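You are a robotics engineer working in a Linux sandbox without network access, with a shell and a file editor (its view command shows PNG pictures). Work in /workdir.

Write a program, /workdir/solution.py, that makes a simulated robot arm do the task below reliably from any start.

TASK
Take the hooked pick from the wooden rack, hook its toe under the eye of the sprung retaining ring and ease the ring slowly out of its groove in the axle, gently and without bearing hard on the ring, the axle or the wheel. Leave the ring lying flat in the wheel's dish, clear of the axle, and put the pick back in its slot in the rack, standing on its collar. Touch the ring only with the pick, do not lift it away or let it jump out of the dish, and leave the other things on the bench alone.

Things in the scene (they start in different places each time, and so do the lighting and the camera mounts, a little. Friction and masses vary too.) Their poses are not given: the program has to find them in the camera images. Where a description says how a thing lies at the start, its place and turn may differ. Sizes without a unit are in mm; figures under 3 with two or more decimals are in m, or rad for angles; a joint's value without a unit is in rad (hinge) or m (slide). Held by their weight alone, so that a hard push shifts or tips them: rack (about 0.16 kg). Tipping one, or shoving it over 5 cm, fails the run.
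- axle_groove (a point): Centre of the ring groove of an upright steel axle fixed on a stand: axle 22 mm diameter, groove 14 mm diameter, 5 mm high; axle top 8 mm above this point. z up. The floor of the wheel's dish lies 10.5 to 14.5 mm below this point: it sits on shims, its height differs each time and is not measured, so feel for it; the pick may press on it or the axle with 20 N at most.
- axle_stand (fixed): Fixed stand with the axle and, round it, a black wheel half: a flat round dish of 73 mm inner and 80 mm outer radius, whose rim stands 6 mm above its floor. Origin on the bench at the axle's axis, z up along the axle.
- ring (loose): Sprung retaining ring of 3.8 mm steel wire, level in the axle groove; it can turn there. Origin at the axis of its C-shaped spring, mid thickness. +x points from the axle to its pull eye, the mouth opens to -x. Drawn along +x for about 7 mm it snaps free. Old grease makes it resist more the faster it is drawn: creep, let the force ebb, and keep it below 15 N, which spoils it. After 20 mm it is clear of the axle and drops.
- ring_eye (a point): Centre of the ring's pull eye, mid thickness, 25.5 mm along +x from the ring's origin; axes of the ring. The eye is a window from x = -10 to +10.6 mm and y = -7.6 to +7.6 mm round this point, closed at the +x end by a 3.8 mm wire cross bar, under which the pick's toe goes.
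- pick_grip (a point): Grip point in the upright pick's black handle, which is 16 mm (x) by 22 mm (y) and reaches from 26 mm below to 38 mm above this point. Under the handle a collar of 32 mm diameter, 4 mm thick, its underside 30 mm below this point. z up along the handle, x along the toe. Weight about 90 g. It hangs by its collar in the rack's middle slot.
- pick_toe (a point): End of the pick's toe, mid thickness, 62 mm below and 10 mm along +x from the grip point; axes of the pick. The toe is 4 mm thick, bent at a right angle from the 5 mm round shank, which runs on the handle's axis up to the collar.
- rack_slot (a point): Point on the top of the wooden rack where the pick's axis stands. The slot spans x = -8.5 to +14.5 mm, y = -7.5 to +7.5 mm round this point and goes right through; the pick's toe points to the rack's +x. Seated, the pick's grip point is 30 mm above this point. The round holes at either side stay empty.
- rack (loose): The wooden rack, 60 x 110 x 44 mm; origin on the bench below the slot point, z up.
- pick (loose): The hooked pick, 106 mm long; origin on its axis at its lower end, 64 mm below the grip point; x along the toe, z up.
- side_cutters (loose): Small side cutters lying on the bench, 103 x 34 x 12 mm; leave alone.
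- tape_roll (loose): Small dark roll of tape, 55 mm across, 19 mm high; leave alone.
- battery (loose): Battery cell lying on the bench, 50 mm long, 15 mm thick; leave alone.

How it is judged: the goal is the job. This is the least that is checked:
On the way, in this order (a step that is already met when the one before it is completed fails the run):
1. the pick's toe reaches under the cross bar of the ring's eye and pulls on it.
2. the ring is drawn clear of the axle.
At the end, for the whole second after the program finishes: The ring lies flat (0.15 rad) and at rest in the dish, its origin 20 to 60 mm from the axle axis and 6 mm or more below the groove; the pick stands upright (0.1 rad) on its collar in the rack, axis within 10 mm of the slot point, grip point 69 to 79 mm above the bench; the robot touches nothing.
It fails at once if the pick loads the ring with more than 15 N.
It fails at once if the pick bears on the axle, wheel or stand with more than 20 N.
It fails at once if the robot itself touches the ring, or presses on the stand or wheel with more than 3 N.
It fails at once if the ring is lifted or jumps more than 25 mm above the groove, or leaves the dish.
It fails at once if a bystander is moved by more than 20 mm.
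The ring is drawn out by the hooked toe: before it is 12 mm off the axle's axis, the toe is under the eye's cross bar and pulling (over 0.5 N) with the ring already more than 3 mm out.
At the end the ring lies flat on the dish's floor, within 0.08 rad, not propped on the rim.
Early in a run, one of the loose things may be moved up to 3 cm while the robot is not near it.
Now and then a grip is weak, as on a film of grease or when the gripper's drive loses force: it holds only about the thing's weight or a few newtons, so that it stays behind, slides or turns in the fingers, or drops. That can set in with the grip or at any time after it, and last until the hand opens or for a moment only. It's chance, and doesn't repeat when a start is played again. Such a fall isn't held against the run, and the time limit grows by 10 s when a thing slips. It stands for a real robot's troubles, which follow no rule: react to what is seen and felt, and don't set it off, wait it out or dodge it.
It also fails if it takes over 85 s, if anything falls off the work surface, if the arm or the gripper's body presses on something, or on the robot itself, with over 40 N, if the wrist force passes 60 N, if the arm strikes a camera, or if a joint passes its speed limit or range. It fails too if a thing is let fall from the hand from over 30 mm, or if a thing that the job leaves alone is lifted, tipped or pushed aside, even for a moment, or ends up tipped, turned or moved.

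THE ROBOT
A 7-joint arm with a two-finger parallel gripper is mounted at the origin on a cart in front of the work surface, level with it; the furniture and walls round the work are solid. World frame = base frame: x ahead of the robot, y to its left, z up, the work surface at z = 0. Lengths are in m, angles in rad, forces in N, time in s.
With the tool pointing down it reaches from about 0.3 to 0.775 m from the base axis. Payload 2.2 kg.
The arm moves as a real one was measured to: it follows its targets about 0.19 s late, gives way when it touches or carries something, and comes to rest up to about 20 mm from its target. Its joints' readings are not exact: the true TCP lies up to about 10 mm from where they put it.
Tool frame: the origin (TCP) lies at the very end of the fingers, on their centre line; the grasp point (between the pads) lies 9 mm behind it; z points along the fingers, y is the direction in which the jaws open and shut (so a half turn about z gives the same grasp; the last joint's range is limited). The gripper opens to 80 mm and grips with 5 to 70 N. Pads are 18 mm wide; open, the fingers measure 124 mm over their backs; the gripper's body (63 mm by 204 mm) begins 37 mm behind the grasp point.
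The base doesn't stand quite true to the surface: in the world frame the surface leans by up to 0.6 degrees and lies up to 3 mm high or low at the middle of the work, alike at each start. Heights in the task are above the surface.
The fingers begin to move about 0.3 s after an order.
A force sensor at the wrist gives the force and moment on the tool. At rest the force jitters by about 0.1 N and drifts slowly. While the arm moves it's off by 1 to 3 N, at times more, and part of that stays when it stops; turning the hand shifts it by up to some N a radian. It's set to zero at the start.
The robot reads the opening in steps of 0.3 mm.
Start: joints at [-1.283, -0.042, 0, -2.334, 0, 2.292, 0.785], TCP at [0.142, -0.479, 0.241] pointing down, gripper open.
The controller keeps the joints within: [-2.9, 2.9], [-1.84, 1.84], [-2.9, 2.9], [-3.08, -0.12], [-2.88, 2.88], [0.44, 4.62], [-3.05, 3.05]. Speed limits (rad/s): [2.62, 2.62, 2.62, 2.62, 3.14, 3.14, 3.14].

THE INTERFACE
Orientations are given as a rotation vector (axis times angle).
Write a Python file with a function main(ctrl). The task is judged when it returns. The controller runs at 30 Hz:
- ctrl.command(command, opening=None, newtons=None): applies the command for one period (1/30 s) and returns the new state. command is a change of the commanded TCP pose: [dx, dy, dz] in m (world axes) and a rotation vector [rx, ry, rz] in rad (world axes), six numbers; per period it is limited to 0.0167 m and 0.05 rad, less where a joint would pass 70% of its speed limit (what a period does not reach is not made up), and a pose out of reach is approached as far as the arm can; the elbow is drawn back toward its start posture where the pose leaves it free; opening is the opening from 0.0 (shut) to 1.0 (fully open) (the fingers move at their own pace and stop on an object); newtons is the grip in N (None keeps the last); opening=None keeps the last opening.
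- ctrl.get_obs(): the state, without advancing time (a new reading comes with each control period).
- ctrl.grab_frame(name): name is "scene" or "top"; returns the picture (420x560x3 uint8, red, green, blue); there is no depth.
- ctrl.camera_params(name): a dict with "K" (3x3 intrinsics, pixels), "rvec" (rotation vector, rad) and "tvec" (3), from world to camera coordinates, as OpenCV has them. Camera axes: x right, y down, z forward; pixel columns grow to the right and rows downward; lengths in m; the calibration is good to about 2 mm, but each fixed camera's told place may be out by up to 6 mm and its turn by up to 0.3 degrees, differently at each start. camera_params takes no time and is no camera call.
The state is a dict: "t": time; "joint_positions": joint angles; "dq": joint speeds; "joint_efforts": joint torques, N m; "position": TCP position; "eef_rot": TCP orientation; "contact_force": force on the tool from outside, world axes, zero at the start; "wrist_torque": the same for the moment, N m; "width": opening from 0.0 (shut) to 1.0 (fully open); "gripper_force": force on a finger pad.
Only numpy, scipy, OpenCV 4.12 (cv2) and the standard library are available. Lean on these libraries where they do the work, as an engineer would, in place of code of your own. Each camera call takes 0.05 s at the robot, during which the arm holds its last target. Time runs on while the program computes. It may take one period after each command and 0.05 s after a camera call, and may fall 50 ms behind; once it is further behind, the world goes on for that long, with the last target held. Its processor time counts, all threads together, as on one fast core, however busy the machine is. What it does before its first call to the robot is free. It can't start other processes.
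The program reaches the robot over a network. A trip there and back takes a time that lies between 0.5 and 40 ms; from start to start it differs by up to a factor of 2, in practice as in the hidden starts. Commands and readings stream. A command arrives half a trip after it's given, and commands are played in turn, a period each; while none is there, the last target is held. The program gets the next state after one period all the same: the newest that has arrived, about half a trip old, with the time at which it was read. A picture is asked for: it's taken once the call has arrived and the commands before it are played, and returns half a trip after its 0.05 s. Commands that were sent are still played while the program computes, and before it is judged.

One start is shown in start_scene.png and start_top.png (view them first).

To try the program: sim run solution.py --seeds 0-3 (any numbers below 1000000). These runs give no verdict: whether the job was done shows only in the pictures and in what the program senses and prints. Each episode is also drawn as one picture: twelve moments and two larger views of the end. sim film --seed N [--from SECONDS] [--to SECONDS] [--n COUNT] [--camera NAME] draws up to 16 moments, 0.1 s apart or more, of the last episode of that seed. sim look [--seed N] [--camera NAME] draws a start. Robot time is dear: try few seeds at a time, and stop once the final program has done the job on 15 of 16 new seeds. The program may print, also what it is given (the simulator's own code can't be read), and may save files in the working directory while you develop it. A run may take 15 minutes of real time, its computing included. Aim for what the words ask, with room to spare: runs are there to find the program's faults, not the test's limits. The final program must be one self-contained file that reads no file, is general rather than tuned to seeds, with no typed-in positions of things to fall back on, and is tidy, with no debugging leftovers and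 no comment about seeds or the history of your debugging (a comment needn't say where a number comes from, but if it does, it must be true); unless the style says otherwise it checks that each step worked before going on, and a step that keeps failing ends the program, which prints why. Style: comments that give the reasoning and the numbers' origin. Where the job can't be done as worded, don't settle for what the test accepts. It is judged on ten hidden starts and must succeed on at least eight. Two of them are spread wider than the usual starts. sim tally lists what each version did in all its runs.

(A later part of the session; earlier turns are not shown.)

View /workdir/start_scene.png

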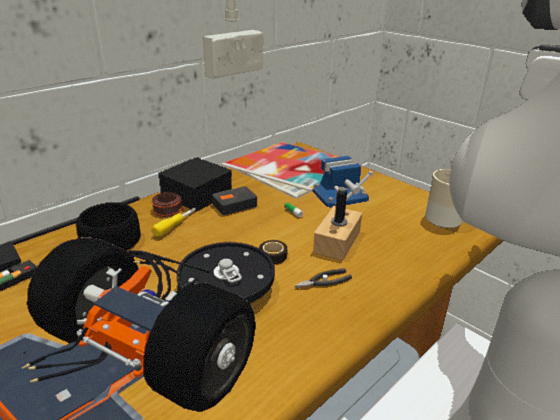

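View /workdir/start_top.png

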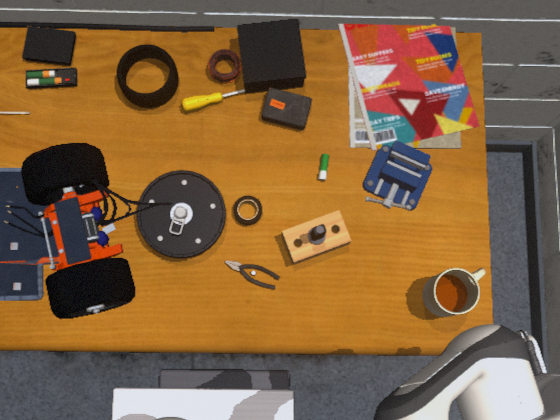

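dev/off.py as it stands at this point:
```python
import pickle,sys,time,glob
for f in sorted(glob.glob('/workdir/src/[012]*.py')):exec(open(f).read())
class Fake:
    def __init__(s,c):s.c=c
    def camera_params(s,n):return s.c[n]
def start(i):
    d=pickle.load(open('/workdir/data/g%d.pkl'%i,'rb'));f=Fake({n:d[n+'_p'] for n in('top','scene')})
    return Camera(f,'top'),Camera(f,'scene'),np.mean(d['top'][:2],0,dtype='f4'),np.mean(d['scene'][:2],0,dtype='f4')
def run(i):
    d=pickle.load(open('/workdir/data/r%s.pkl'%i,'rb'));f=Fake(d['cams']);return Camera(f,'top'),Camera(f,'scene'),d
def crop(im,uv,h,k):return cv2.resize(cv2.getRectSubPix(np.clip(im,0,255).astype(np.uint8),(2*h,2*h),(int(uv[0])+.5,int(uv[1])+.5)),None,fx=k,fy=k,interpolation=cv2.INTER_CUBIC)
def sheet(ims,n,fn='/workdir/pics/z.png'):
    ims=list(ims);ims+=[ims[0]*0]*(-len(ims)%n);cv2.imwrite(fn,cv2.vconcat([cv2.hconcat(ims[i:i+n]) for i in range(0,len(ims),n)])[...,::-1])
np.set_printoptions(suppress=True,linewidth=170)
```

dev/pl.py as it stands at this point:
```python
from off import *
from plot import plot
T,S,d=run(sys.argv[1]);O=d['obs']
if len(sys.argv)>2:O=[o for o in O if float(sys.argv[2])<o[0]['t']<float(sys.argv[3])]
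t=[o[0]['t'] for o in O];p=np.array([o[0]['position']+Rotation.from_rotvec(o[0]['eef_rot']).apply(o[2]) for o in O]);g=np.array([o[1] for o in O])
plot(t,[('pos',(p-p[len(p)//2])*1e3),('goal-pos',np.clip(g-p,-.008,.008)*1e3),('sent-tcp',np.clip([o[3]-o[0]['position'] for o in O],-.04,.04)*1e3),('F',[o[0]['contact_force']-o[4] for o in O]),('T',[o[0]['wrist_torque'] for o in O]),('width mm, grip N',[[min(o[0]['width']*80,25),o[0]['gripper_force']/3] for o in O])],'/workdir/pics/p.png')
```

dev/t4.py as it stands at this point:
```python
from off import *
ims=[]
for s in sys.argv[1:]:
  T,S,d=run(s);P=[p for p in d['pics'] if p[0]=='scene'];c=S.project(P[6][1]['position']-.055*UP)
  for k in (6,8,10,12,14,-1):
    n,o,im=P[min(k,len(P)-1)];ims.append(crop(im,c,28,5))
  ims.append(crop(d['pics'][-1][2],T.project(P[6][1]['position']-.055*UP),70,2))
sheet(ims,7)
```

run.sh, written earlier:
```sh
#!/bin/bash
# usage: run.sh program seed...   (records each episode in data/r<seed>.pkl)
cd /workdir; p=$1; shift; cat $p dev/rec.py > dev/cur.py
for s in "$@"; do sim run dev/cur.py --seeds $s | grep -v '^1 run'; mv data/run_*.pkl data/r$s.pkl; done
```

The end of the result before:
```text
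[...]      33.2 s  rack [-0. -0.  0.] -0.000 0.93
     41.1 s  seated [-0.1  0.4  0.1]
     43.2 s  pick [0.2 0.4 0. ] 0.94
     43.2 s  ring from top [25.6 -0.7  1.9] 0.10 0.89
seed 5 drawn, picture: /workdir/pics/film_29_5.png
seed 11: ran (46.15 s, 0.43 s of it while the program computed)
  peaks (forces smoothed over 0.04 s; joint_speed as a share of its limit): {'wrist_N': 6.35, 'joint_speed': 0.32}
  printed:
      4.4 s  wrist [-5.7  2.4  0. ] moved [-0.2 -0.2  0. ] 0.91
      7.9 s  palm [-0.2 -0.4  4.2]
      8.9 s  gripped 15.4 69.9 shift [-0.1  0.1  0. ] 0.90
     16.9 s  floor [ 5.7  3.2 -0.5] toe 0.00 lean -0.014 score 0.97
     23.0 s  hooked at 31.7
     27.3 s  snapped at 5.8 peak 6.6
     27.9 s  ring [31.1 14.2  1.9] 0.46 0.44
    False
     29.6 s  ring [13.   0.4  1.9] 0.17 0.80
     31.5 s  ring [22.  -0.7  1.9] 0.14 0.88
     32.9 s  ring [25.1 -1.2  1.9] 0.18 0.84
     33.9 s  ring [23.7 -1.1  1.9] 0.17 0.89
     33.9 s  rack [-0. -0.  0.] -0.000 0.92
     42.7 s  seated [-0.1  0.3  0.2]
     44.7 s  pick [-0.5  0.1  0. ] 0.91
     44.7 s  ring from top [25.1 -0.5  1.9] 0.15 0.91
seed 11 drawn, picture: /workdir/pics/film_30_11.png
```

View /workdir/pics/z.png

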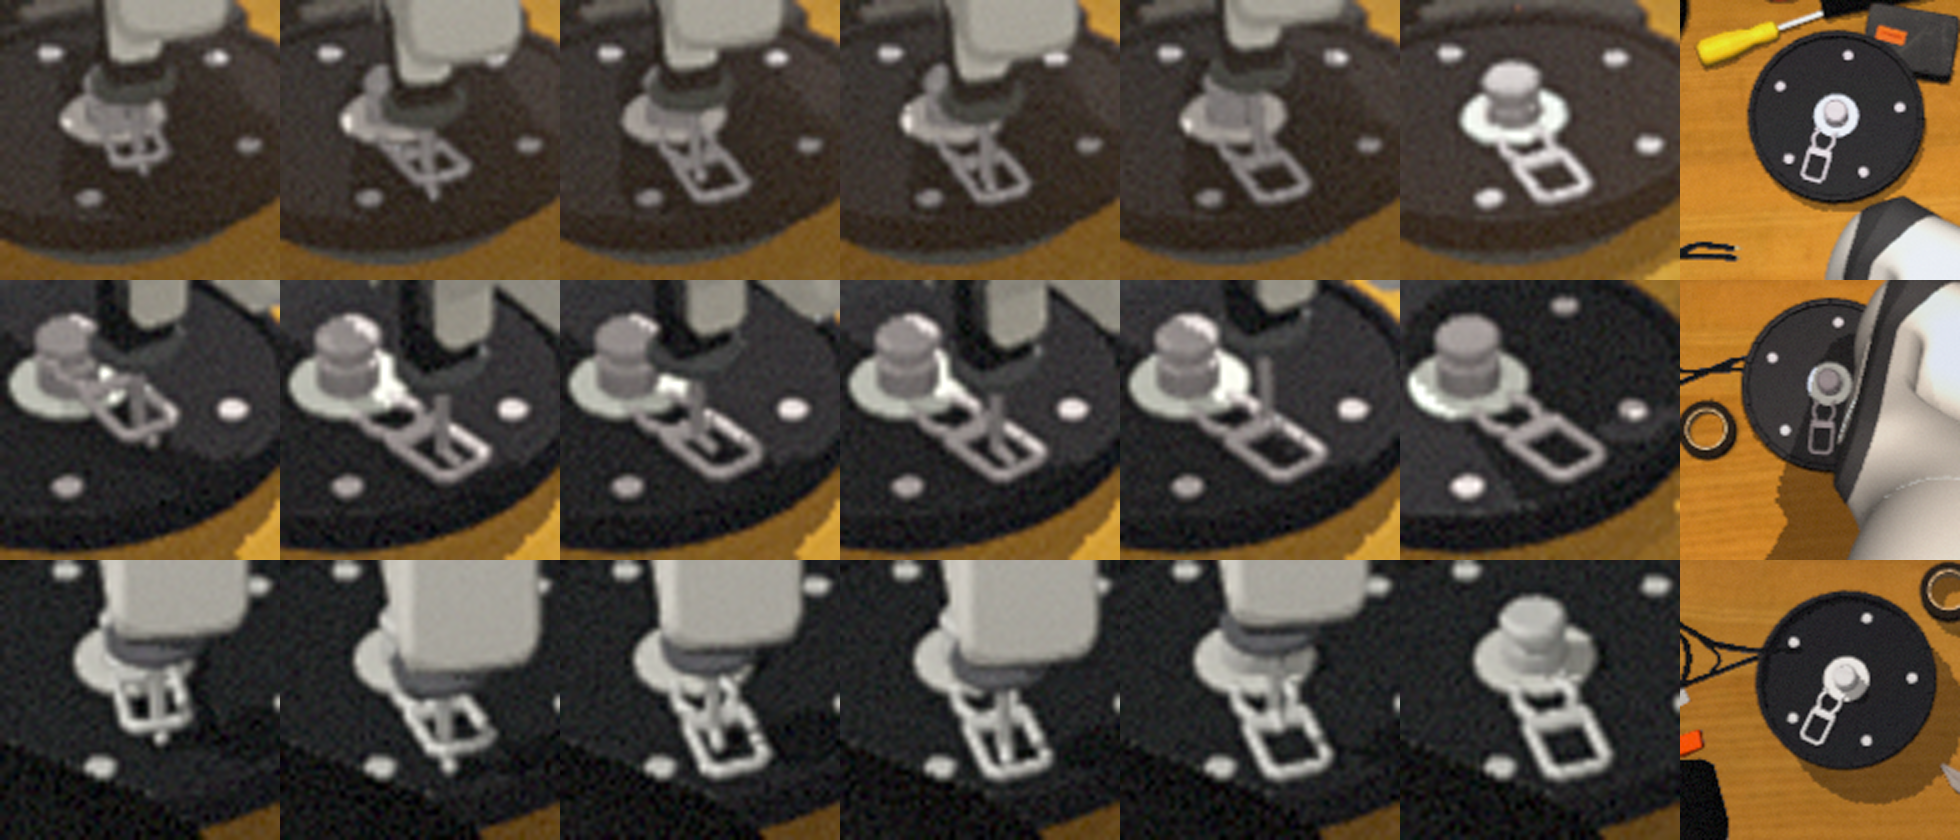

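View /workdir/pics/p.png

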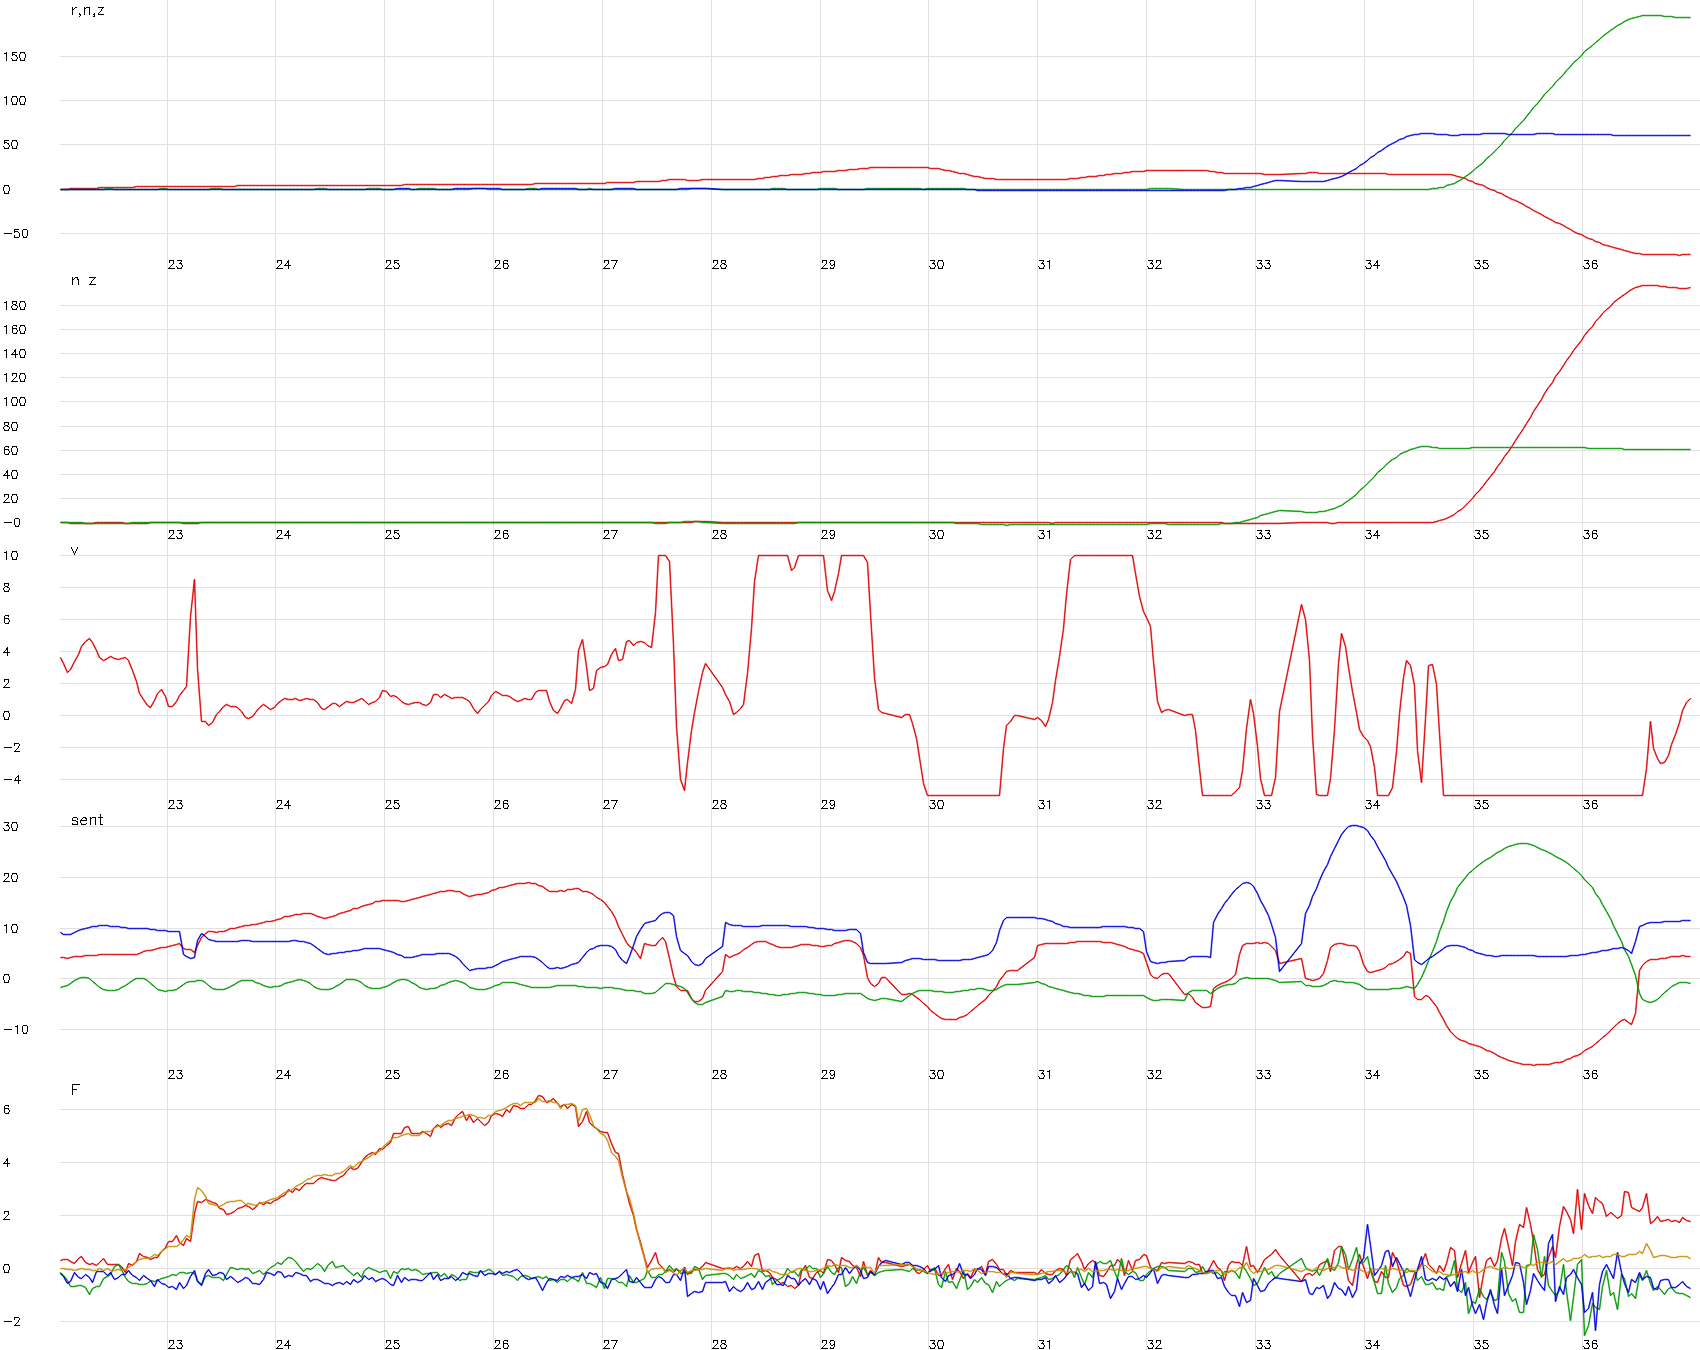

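```bash
cd /workdir; dev/run.sh dev/all.py $(seq 20 31) > data/b1.txt; grep -v -e drawn -e False data/b1.txt | awk '/^seed/{printf "\n%s\n",$0;next}/peaks/{print $(NF-2);next}/printed/{next}/ ring \[/{l=$0;next}/ rack \[/{print l}{print}' | sed 's/  */ /g' | paste -sd'|' | sed 's/||/\n/g'
```

```text
|seed 20: ran (44.91 s, 0.46 s of it while the program computed)|5.92,| 3.8 s wrist [-0.1 -3.5 0. ] moved [0.2 0.3 0. ] 0.92| 7.3 s palm [ 0.1 -0.4 3.1]| 8.3 s gripped 15.4 70.0 shift [-2. -0.3 0. ] 0.89| 15.3 s floor [ 1.6 -2.2 -1.3] toe 0.08 lean -0.013 score 0.97| 22.7 s hooked at 33.4| 27.4 s snapped at 5.3 peak 6.1| 34.5 s ring [26.2 -2.1 1.9] 0.18 0.85| 34.5 s rack [0.1 0.3 0. ] 0.001 0.91| 41.5 s seated [0.3 0.6 0. ]| 43.4 s pick [0.8 1.9 0. ] 0.91| 43.4 s ring from top [25.6 0.6 1.9] 0.11 0.87
seed 21: ran (60.33 s, 0.4 s of it while the program computed)|5.17,| 5.0 s wrist [4.1 5.9 0. ] moved [-0. -0. 0.] 0.93| 8.8 s palm [ 1. -0.7 2.1]| 9.8 s gripped 15.4 70.0 shift [1.2 0.6 0. ] 0.89| 17.6 s floor [ 1.2 -0.2 -0.3] toe -0.11 lean 0.030 score 0.87| 23.6 s hooked at 31.5| 43.7 s snapped at 9.0 peak 5.2| True| 48.5 s ring [24.7 -1.1 1.9] 0.01 0.82| 48.5 s rack [-0. 0. 0.] -0.001 0.92| 56.8 s seated [ 0.3 -0.1 -1.3]| 58.8 s pick [0.5 0.1 0. ] 0.93| 58.8 s ring from top [25. 0.1 1.9] -0.04 0.81
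seed 22: ran (43.47 s, 0.36 s of it while the program computed)|6.31,| 4.2 s wrist [-1.9 -0.6 0. ] moved [-0.2 -0.4 0. ] 0.90| 7.7 s palm [-0.2 0.1 3.2]| 8.7 s gripped 15.4 69.9 shift [ 0.1 -0.1 0. ] 0.87| 15.7 s floor [0. 0.7 1.2] toe -0.01 lean 0.011 score 0.97| 22.7 s hooked at 33.1| 26.9 s snapped at 6.2 peak 6.5| 32.7 s ring [25.8 -2. 1.9] 0.17 0.75| 32.7 s rack [-0. 0. 0.] -0.000 0.93| 39.9 s seated [0.2 0.4 0.1]| 42.0 s pick [-0.4 0.5 0. ] 0.90| 42.0 s ring from top [25.7 -1.5 1.9] 0.16 0.85
seed 23: ran (45.19 s, 0.42 s of it while the program computed)|6.53,| 3.6 s wrist [-0.3 -1.3 0. ] moved [-0.1 0.1 0. ] 0.89| 7.2 s palm [ 0.1 -0.4 2.7]| 8.2 s gripped 15.4 70.0 shift [-0.9 0.8 0. ] 0.89| 16.0 s floor [0.6 0.5 2.1] toe 0.01 lean 0.006 score 0.96| 22.4 s hooked at 33.2| 26.8 s snapped at 6.3 peak 6.6| 33.4 s ring [15.7 -1.1 1.9] -0.02 0.60| 33.4 s rack [ 0. -0.1 0. ] -0.001 0.90| 41.8 s seated [-0.3 0.1 0.1]| 43.7 s pick [-0.1 0.2 0. ] 0.90| 43.7 s ring from top [25.7 0.9 1.9] -0.13 0.91
seed 24: ran (43.63 s, 0.42 s of it while the program computed)|6.33,| 4.2 s wrist [-4.3 10.5 0. ] moved [-0.1 -0.9 0. ] 0.92| 7.9 s palm [ 0.5 -0.8 3.4]| 8.9 s gripped 15.4 70.0 shift [-0.4 -0.4 0. ] 0.90| 16.3 s floor [2.8 0.6 0.2] toe -0.03 lean 0.008 score 0.97| 22.5 s hooked at 32.8| 26.7 s snapped at 6.0 peak 6.6| 32.5 s ring [23.8 2.3 1.9] -0.19 0.87| 32.5 s rack [0. 0. 0.] -0.000 0.93| 40.1 s seated [0.4 0.1 0.1]| 42.2 s pick [-0.1 0.1 0. ] 0.92| 42.2 s ring from top [25.5 0.6 1.9] -0.15 0.86
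seed 25: ran (45.92 s, 0.37 s of it while the program computed)|6.02,| 3.6 s wrist [-3.6 1.9 0. ] moved [-0.6 0.2 0. ] 0.93| 7.1 s palm [ 0.1 -0.2 3. ]| 8.1 s gripped 15.4 70.0 shift [-1.7 0.8 0. ] 0.91| 15.5 s floor [ 0.4 -1. 0.8] toe -0.02 lean 0.012 score 0.96| 22.9 s hooked at 32.9| 27.4 s snapped at 5.3 peak 6.2| 34.5 s ring [25.1 5.6 1.9] -0.20 0.84| 34.5 s rack [-0. -0.1 0. ] 0.000 0.92| 42.5 s seated [ 0.7 -0.3 0. ]| 44.4 s pick [-0.8 0.2 0. ] 0.93| 44.4 s ring from top [25. 0.7 1.9] -0.06 0.90
seed 26: ran (46.23 s, 0.49 s of it while the program computed)|6.16,| 5.2 s wrist [-6.4 5.5 0. ] moved [-0. -0.1 0. ] 0.93| 8.8 s palm [ 0.3 -0.3 2.4]| 9.8 s gripped 15.4 69.9 shift [0.7 0.6 0. ] 0.90| 16.4 s floor [3.1 1.5 1.3] toe 0.01 lean 0.000 score 0.98| 23.7 s hooked at 32.7| 29.3 s snapped at 7.7 peak 6.4| 34.9 s ring [23.8 0.2 1.9] -0.10 0.88| 34.9 s rack [-0. 0. 0.] -0.000 0.91| 42.8 s seated [-0.3 0.3 0.1]| 44.8 s pick [0.2 0.5 0. ] 0.93| 44.8 s ring from top [25.7 0.7 1.9] -0.15 0.80
seed 27: ran (44.39 s, 0.41 s of it while the program computed)|6.56,| 4.6 s wrist [4.4 2.3 0. ] moved [-0.2 0.2 0. ] 0.91| 8.2 s palm [ 0.3 -0.4 3. ]| 9.2 s gripped 15.4 69.9 shift [ 0.2 -0.7 0. ] 0.86| 15.9 s floor [ 3.4 -0.8 3.8] toe 0.01 lean 0.009 score 0.98| 23.4 s hooked at 33.4| 27.7 s snapped at 6.8 peak 6.9| 34.5 s ring [25.6 -0.5 1.9] -0.03 0.83| 34.5 s rack [-0. 0.1 0. ] -0.000 0.92| 40.9 s seated [0.1 0.3 3.9]| 42.9 s pick [0.1 0.7 0. ] 0.91| 42.9 s ring from top [25.5 0.4 1.9] -0.04 0.91
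seed 28: ran (46.58 s, 0.42 s of it while the program computed)|6.52,| 4.9 s wrist [-0.8 8.9 0. ] moved [-0.1 0.3 0. ] 0.90| 8.6 s palm [ 0.9 -0.8 2.8]| 9.6 s gripped 15.4 70.0 shift [ 1.9 -0.2 0. ] 0.85| 17.8 s floor [ 3.7 -1. 0.2] toe -0.14 lean 0.009 score 0.96| 23.9 s hooked at 32.5| 28.7 s snapped at 5.2 peak 6.6| 34.9 s ring [25.6 -1.7 1.9] 0.21 0.87| 34.9 s rack [ 0. -0. 0.] -0.000 0.93| 43.0 s seated [-0. 0.2 0. ]| 45.1 s pick [-0.4 0.3 0. ] 0.90| 45.1 s ring from top [25.7 0. 1.9] 0.12 0.88
seed 29: ran (45.03 s, 0.38 s of it while the program computed)|6.19,| 4.6 s wrist [-1.9 4.3 0. ] moved [ 0.5 -0.9 0. ] 0.91| 8.2 s palm [-0. -0.3 2. ]| 9.2 s gripped 15.4 70.0 shift [-1.7 -1.2 0. ] 0.87| 16.3 s floor [ 5.3 -1.5 -1.2] toe -0.04 lean 0.001 score 0.98| 23.6 s hooked at 33.2| 27.9 s snapped at 5.6 peak 6.3| 33.7 s ring [23.6 0.6 1.9] -0.11 0.91| 33.7 s rack [-0. -0. 0.] 0.000 0.91| 41.6 s seated [-0.3 0.2 0. ]| 43.6 s pick [-0.2 -0.1 0. ] 0.91| 43.6 s ring from top [25.1 0.9 1.9] -0.11 0.92
seed 30: ran (44.45 s, 0.34 s of it while the program computed)|5.96,| 4.7 s wrist [-4.9 0.7 0. ] moved [-0. -0.1 0. ] 0.92| 8.4 s palm [ 0.4 -0.5 3.4]| 9.4 s gripped 15.4 70.0 shift [ 0.8 -1.7 0. ] 0.87| 16.2 s floor [ 4.7 1.4 -0.4] toe -0.11 lean 0.019 score 0.97| 22.4 s hooked at 32.4| 26.8 s snapped at 5.4 peak 6.1| 32.7 s ring [25.3 -1.2 1.9] 0.14 0.84| 32.7 s rack [-0. 0.1 0. ] -0.001 0.90| 41.0 s seated [0.5 0.1 0.1]| 43.0 s pick [0. 2.1 0. ] 0.92| 43.0 s ring from top [26. -0.9 1.9] 0.13 0.88
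seed 31: ran (45.63 s, 0.38 s of it while the program computed)|6.56,| 4.8 s wrist [6.1 2.9 0. ] moved [0.1 0.2 0. ] 0.89| 8.3 s palm [ 0.1 -0. 2.9]| 9.3 s gripped 15.4 69.9 shift [ 2.6 -0.8 0. ] 0.83| 17.0 s floor [ 1.6 -0.7 2.5] toe -0.10 lean 0.008 score 0.88| 23.7 s hooked at 31.0| 28.2 s snapped at 6.1 peak 6.8| 34.0 s ring [23.5 0.2 1.9] -0.15 0.77| 34.0 s rack [0. 0. 0.] 0.000 0.93| 42.2 s seated [0.2 0.1 0. ]| 44.2 s pick [-0.6 1.8 0. ] 0.89| 44.2 s ring from top [25.5 1. 1.9] -0.19 0.76
```

```bash
cd /workdir; cat > dev/scan.py <<'E'
from off import *
for s in sys.argv[1:]:
  T,S,d=run(s);O=[o[0] for o in d['obs']];g=np.array([o['gripper_force'] for o in O]);w=np.array([o['width']*80 for o in O]);t=np.array([o['t'] for o in O])
  k=np.where(g>60)[0]
  if not len(k):print(s,'never firm');continue
  a,b=k[0]+2,k[-1]-1;bad=(g[a:b]<65)|(abs(w[a:b]-15.4)>.5)
  print(s,'grip %.1f-%.1f'%(t[a],t[b]),'F %.1f..%.1f w %.1f..%.1f'%(g[a:b].min(),g[a:b].max(),w[a:b].min(),w[a:b].max()),t[a:b][bad][[0,-1]] if bad.any() else '')
E
python3 dev/scan.py $(seq 20 31); python3 dev/pl.py 27 36 43; cp pics/p.png pics/p2.png; python3 dev/pl.py 21 8 58; python3 dev/t4.py 21 23 25; sim tally | tail -5
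```

View /workdir/pics/p.png

View /workdir/pics/z.png

View /workdir/pics/p2.png

```text
20 grip 8.2-41.7 F 70.0..70.1 w 15.4..15.4 
21 grip 9.8-11.8 F 70.0..70.0 w 15.4..15.4 
22 grip 8.6-40.2 F 69.9..70.0 w 15.4..15.4 
23 grip 8.1-42.0 F 69.9..70.1 w 15.4..15.4 
24 grip 8.9-40.4 F 70.0..70.1 w 15.4..15.4 
25 grip 8.0-42.7 F 70.0..70.1 w 15.4..15.4 
26 grip 9.7-43.1 F 69.9..70.0 w 15.4..15.4 
27 grip 9.1-41.1 F 6.0..70.1 w 15.4..15.7 [9.4083 9.6083]
28 grip 9.6-43.3 F 69.9..70.0 w 15.4..15.4 
29 grip 9.1-41.9 F 70.0..70.1 w 15.4..15.4 
30 grip 9.3-41.2 F 70.0..70.0 w 15.4..15.4 
31 grip 9.2-42.5 F 69.9..70.0 w 15.4..15.4 
version 4, dev/cur.py: 3 runs, on seeds 0-2; peak wrist force 18 N, highest fall 0 mm, largest shift of a thing to be left alone 0 mm
version 5, dev/cur.py: 2 runs, on seeds 1,3; peak wrist force 7 N, highest fall 1 mm, largest shift of a thing to be left alone 0 mm
version 6, dev/cur.py: 3 runs, on seeds 4-5,11; peak wrist force 7 N, highest fall 34 mm, largest shift of a thing to be left alone 0 mm
version 7, dev/cur.py: 15 runs, on seeds 4-5,11,20-31; peak wrist force 7 N, highest fall 5 mm, largest shift of a thing to be left alone 0 mm
The program as it stands hasn't run.
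```

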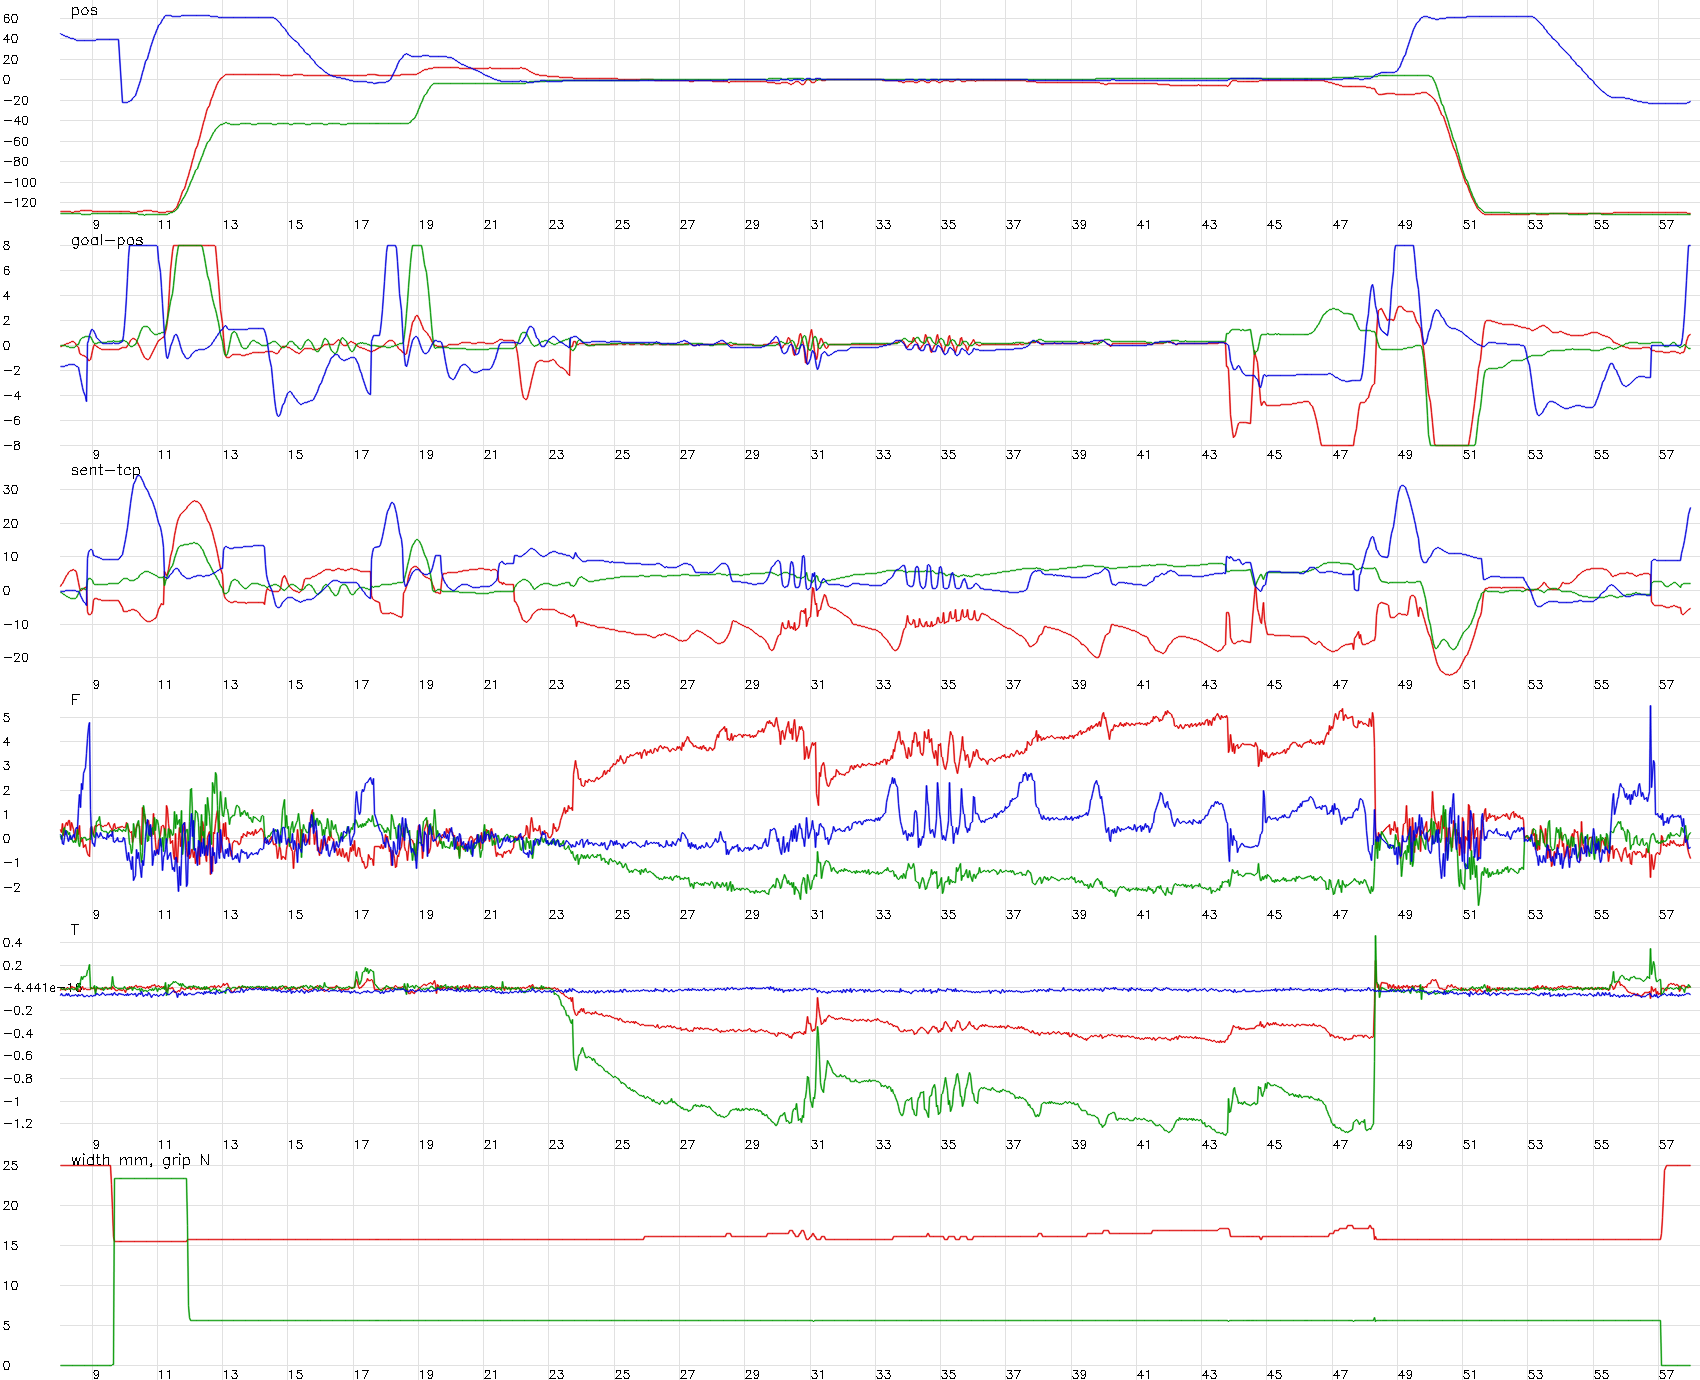

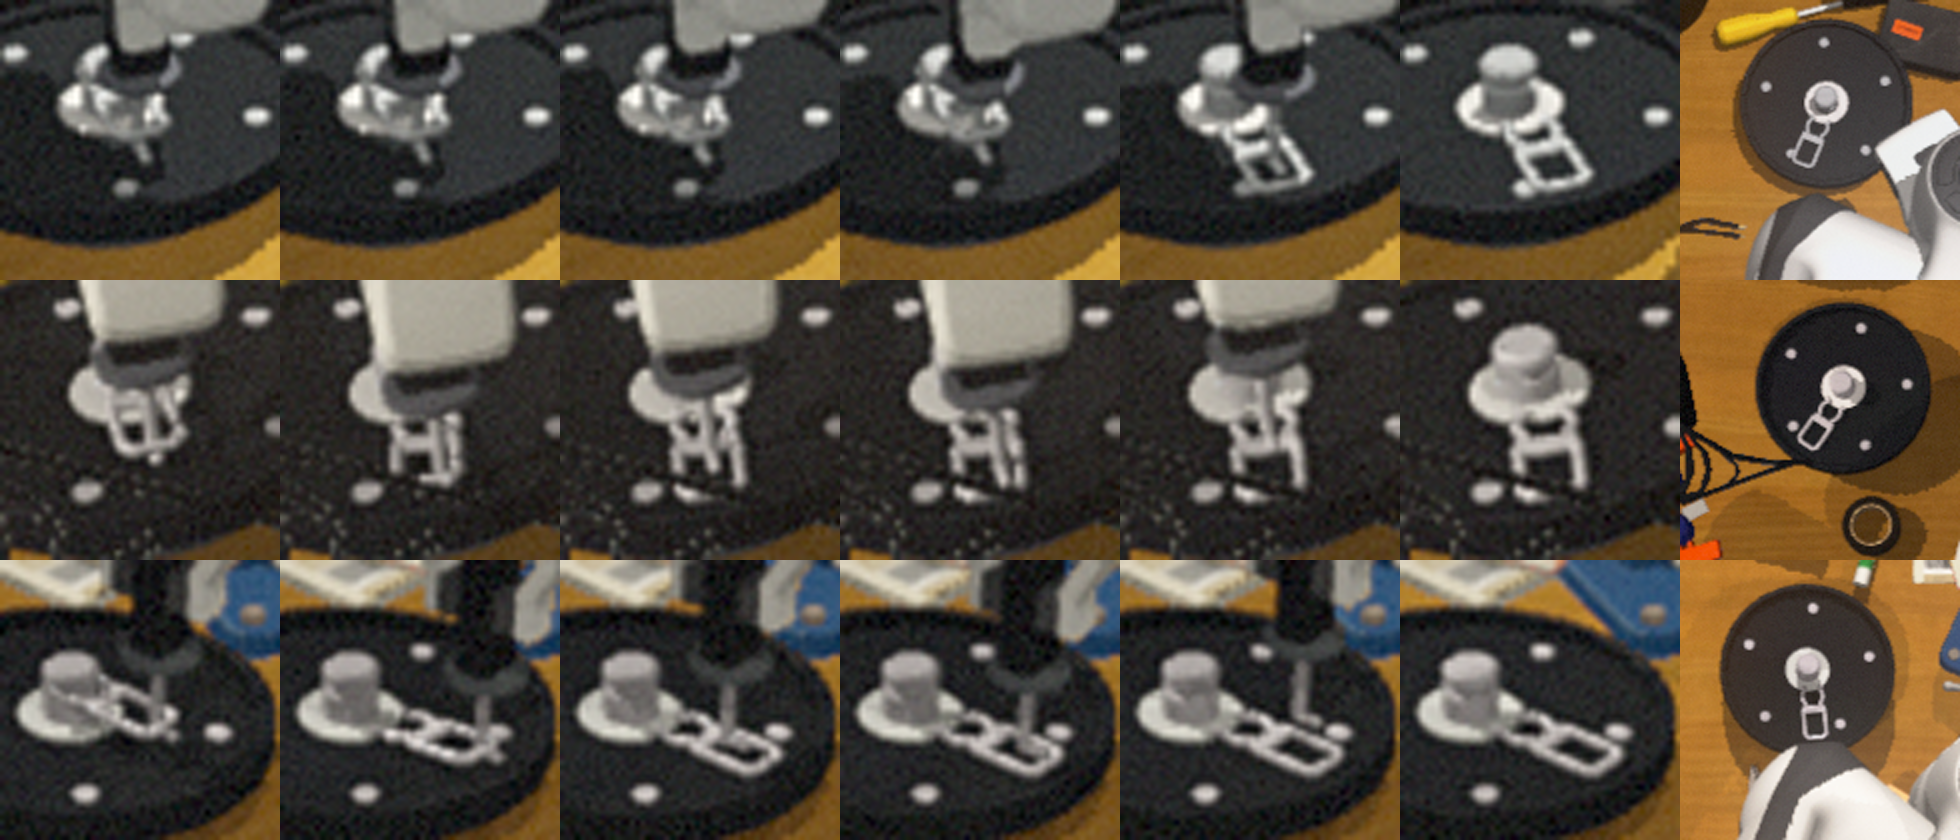

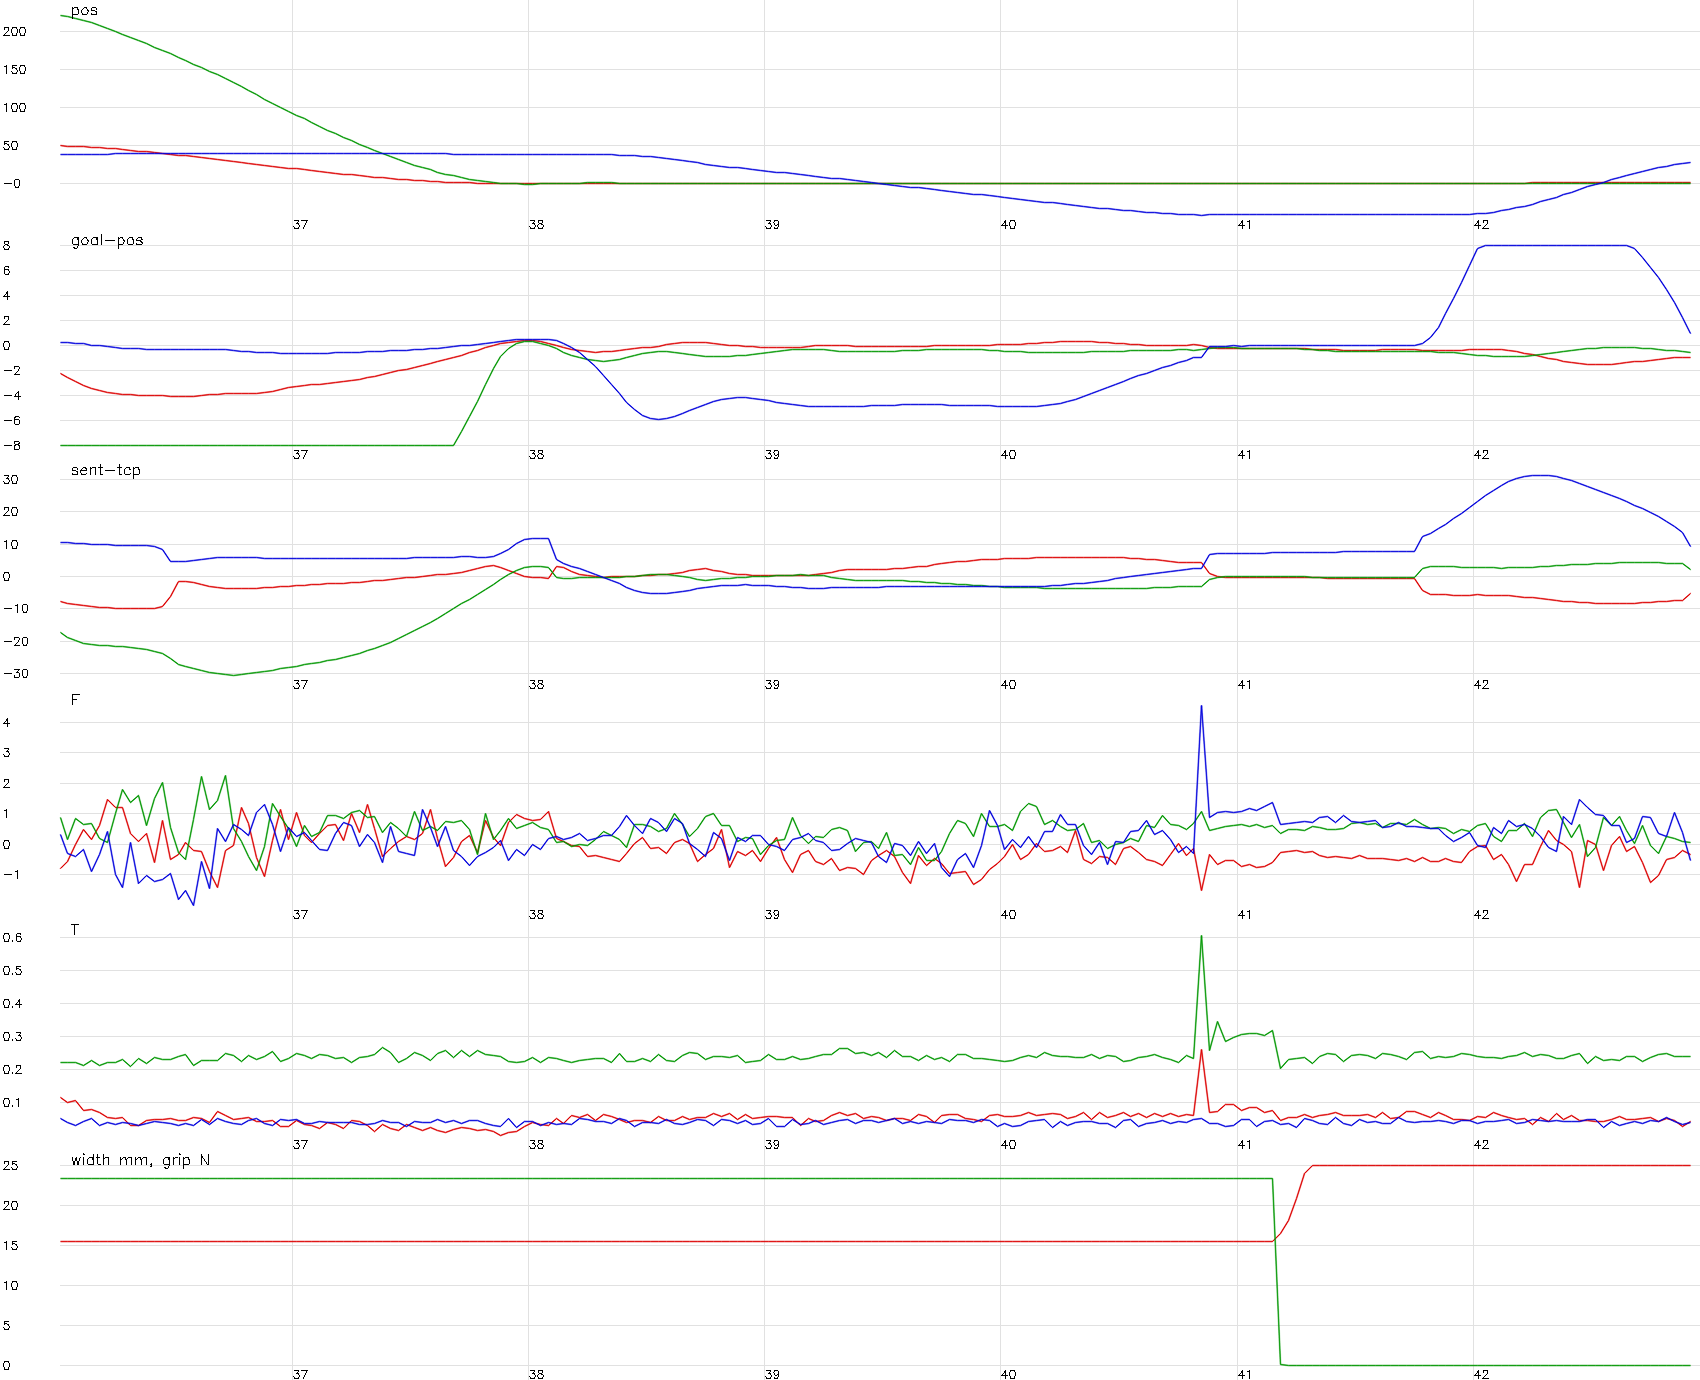

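```bash
cd /workdir; cat > dev/t5.py <<'E'
from off import *
exec(open('src/3job.py').read())
import re
txt=open('data/b1.txt').read()
hook={int(b.split(':')[0]):float(re.search(r'hooked at (\S+)',b)[1]) for b in re.split(r'^seed (?=\d+: ran)',txt,flags=re.M)[1:]};hook.update({4:32.5,5:32.6,11:31.7})
A=[];y=[]
for s,h in hook.items():
    T,S,d=run(s);P=d['pics'];j=Job.__new__(Job);j.top,j.side=T,S;j.jaw_yaw=0
    T.grab=lambda n=1:np.mean([P[0][2],P[1][2]],0,dtype='f4');S.grab=lambda n=1:np.mean([P[2][2],P[3][2]],0,dtype='f4');j.survey()
    c=(S.centre-j.axle_side)*[1,1,0];c/=np.linalg.norm(c);A.append([1,c@j.out]);y.append(h-33.6)
    Q=[p[2].astype('f4') for p in P if p[0]=='scene'];sc=[]
    for k in (6,8,12,14):
        o,yy,q=find_ring(S,(Q[k]+Q[k+1])/2,j.axle_side+.025*j.out+.0029*UP,.004,j.ring_yaw+np.arange(-4,5)*.07);sc.append(round(q,2))
    toe=j.axle_side+np.array([[(h+19+x)*MM*j.out+yv*MM*np.cross(UP,j.out)+.003*UP for x in range(-1,8)] for yv in range(-3,4)])
    dif=S.sample(cv2.GaussianBlur((Q[12]-Q[14]).mean(2),(0,0),.7),toe).max();same=S.sample(cv2.GaussianBlur((Q[12]-Q[13]).mean(2),(0,0),.7),toe).max()
    print(s,round(np.degrees(j.ring_yaw)),round(c@j.out,2),round(h-33.6,1),'narrow',sc,'fade',round(dif),round(same),'r',((o-j.axle_side)@j.out*1e3).round(1))
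c=np.linalg.lstsq(A,y,rcond=None)[0];print(c,np.std(np.array(A)@c-y))
E
python3 dev/t5.py
cat > dev/t6.py <<'E'
from off import *
ims=[]
for s in (5,21,31,4,11,20,25,27):
  T,S,d=run(s);P=[p for p in d['pics'] if p[0]=='scene'];ims.append(crop((P[4][2]/2+P[5][2]/2),S.project(P[4][1]['position']-.055*UP),24,8))
sheet(ims,4)
E
python3 dev/t6.py
```

View /workdir/pics/z.png

```text
20 201 0.45 -0.2 narrow [0.31, 0.73, 0.73, 0.84] fade 111 0 r 26.0
21 161 0.95 -2.1 narrow [0.45, 0.43, 0.4, 0.85] fade -6 5 r 26.1
22 199 0.52 -0.5 narrow [0.29, 0.7, 0.68, 0.74] fade 78 2 r 26.3
23 154 1.0 -0.4 narrow [0.3, 0.51, 0.35, 0.53] fade 127 2 r 29.2
24 169 0.78 -0.8 narrow [0.35, 0.27, 0.73, 0.89] fade 70 5 r 24.9
25 189 0.55 -0.7 narrow [0.28, 0.74, 0.82, 0.88] fade 70 1 r 25.9
26 172 0.87 -0.9 narrow [0.36, 0.22, 0.78, 0.88] fade 81 2 r 25.0
27 211 0.31 -0.2 narrow [0.32, 0.63, 0.67, 0.82] fade 80 2 r 25.9
28 185 0.73 -1.1 narrow [0.3, 0.66, 0.76, 0.86] fade 81 3 r 26.3
29 166 0.92 -0.4 narrow [0.38, 0.42, 0.76, 0.86] fade 109 1 r 24.7
30 166 0.84 -1.2 narrow [0.29, 0.84, 0.84, 0.88] fade 129 2 r 26.4
31 164 0.92 -2.6 narrow [0.27, 0.26, 0.69, 0.76] fade 62 2 r 25.0
4 151 0.98 -1.1 narrow [0.35, 0.33, 0.79, 0.87] fade 76 1 r 25.1
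5 168 0.85 -1.0 narrow [0.33, 0.88, 0.89, 0.91] fade 97 3 r 26.1
11 147 0.99 -1.9 narrow [0.28, 0.47, 0.86, 0.91] fade 152 2 r 24.9
[ 0.43964963 -1.85984872] 0.5607191049737056
```

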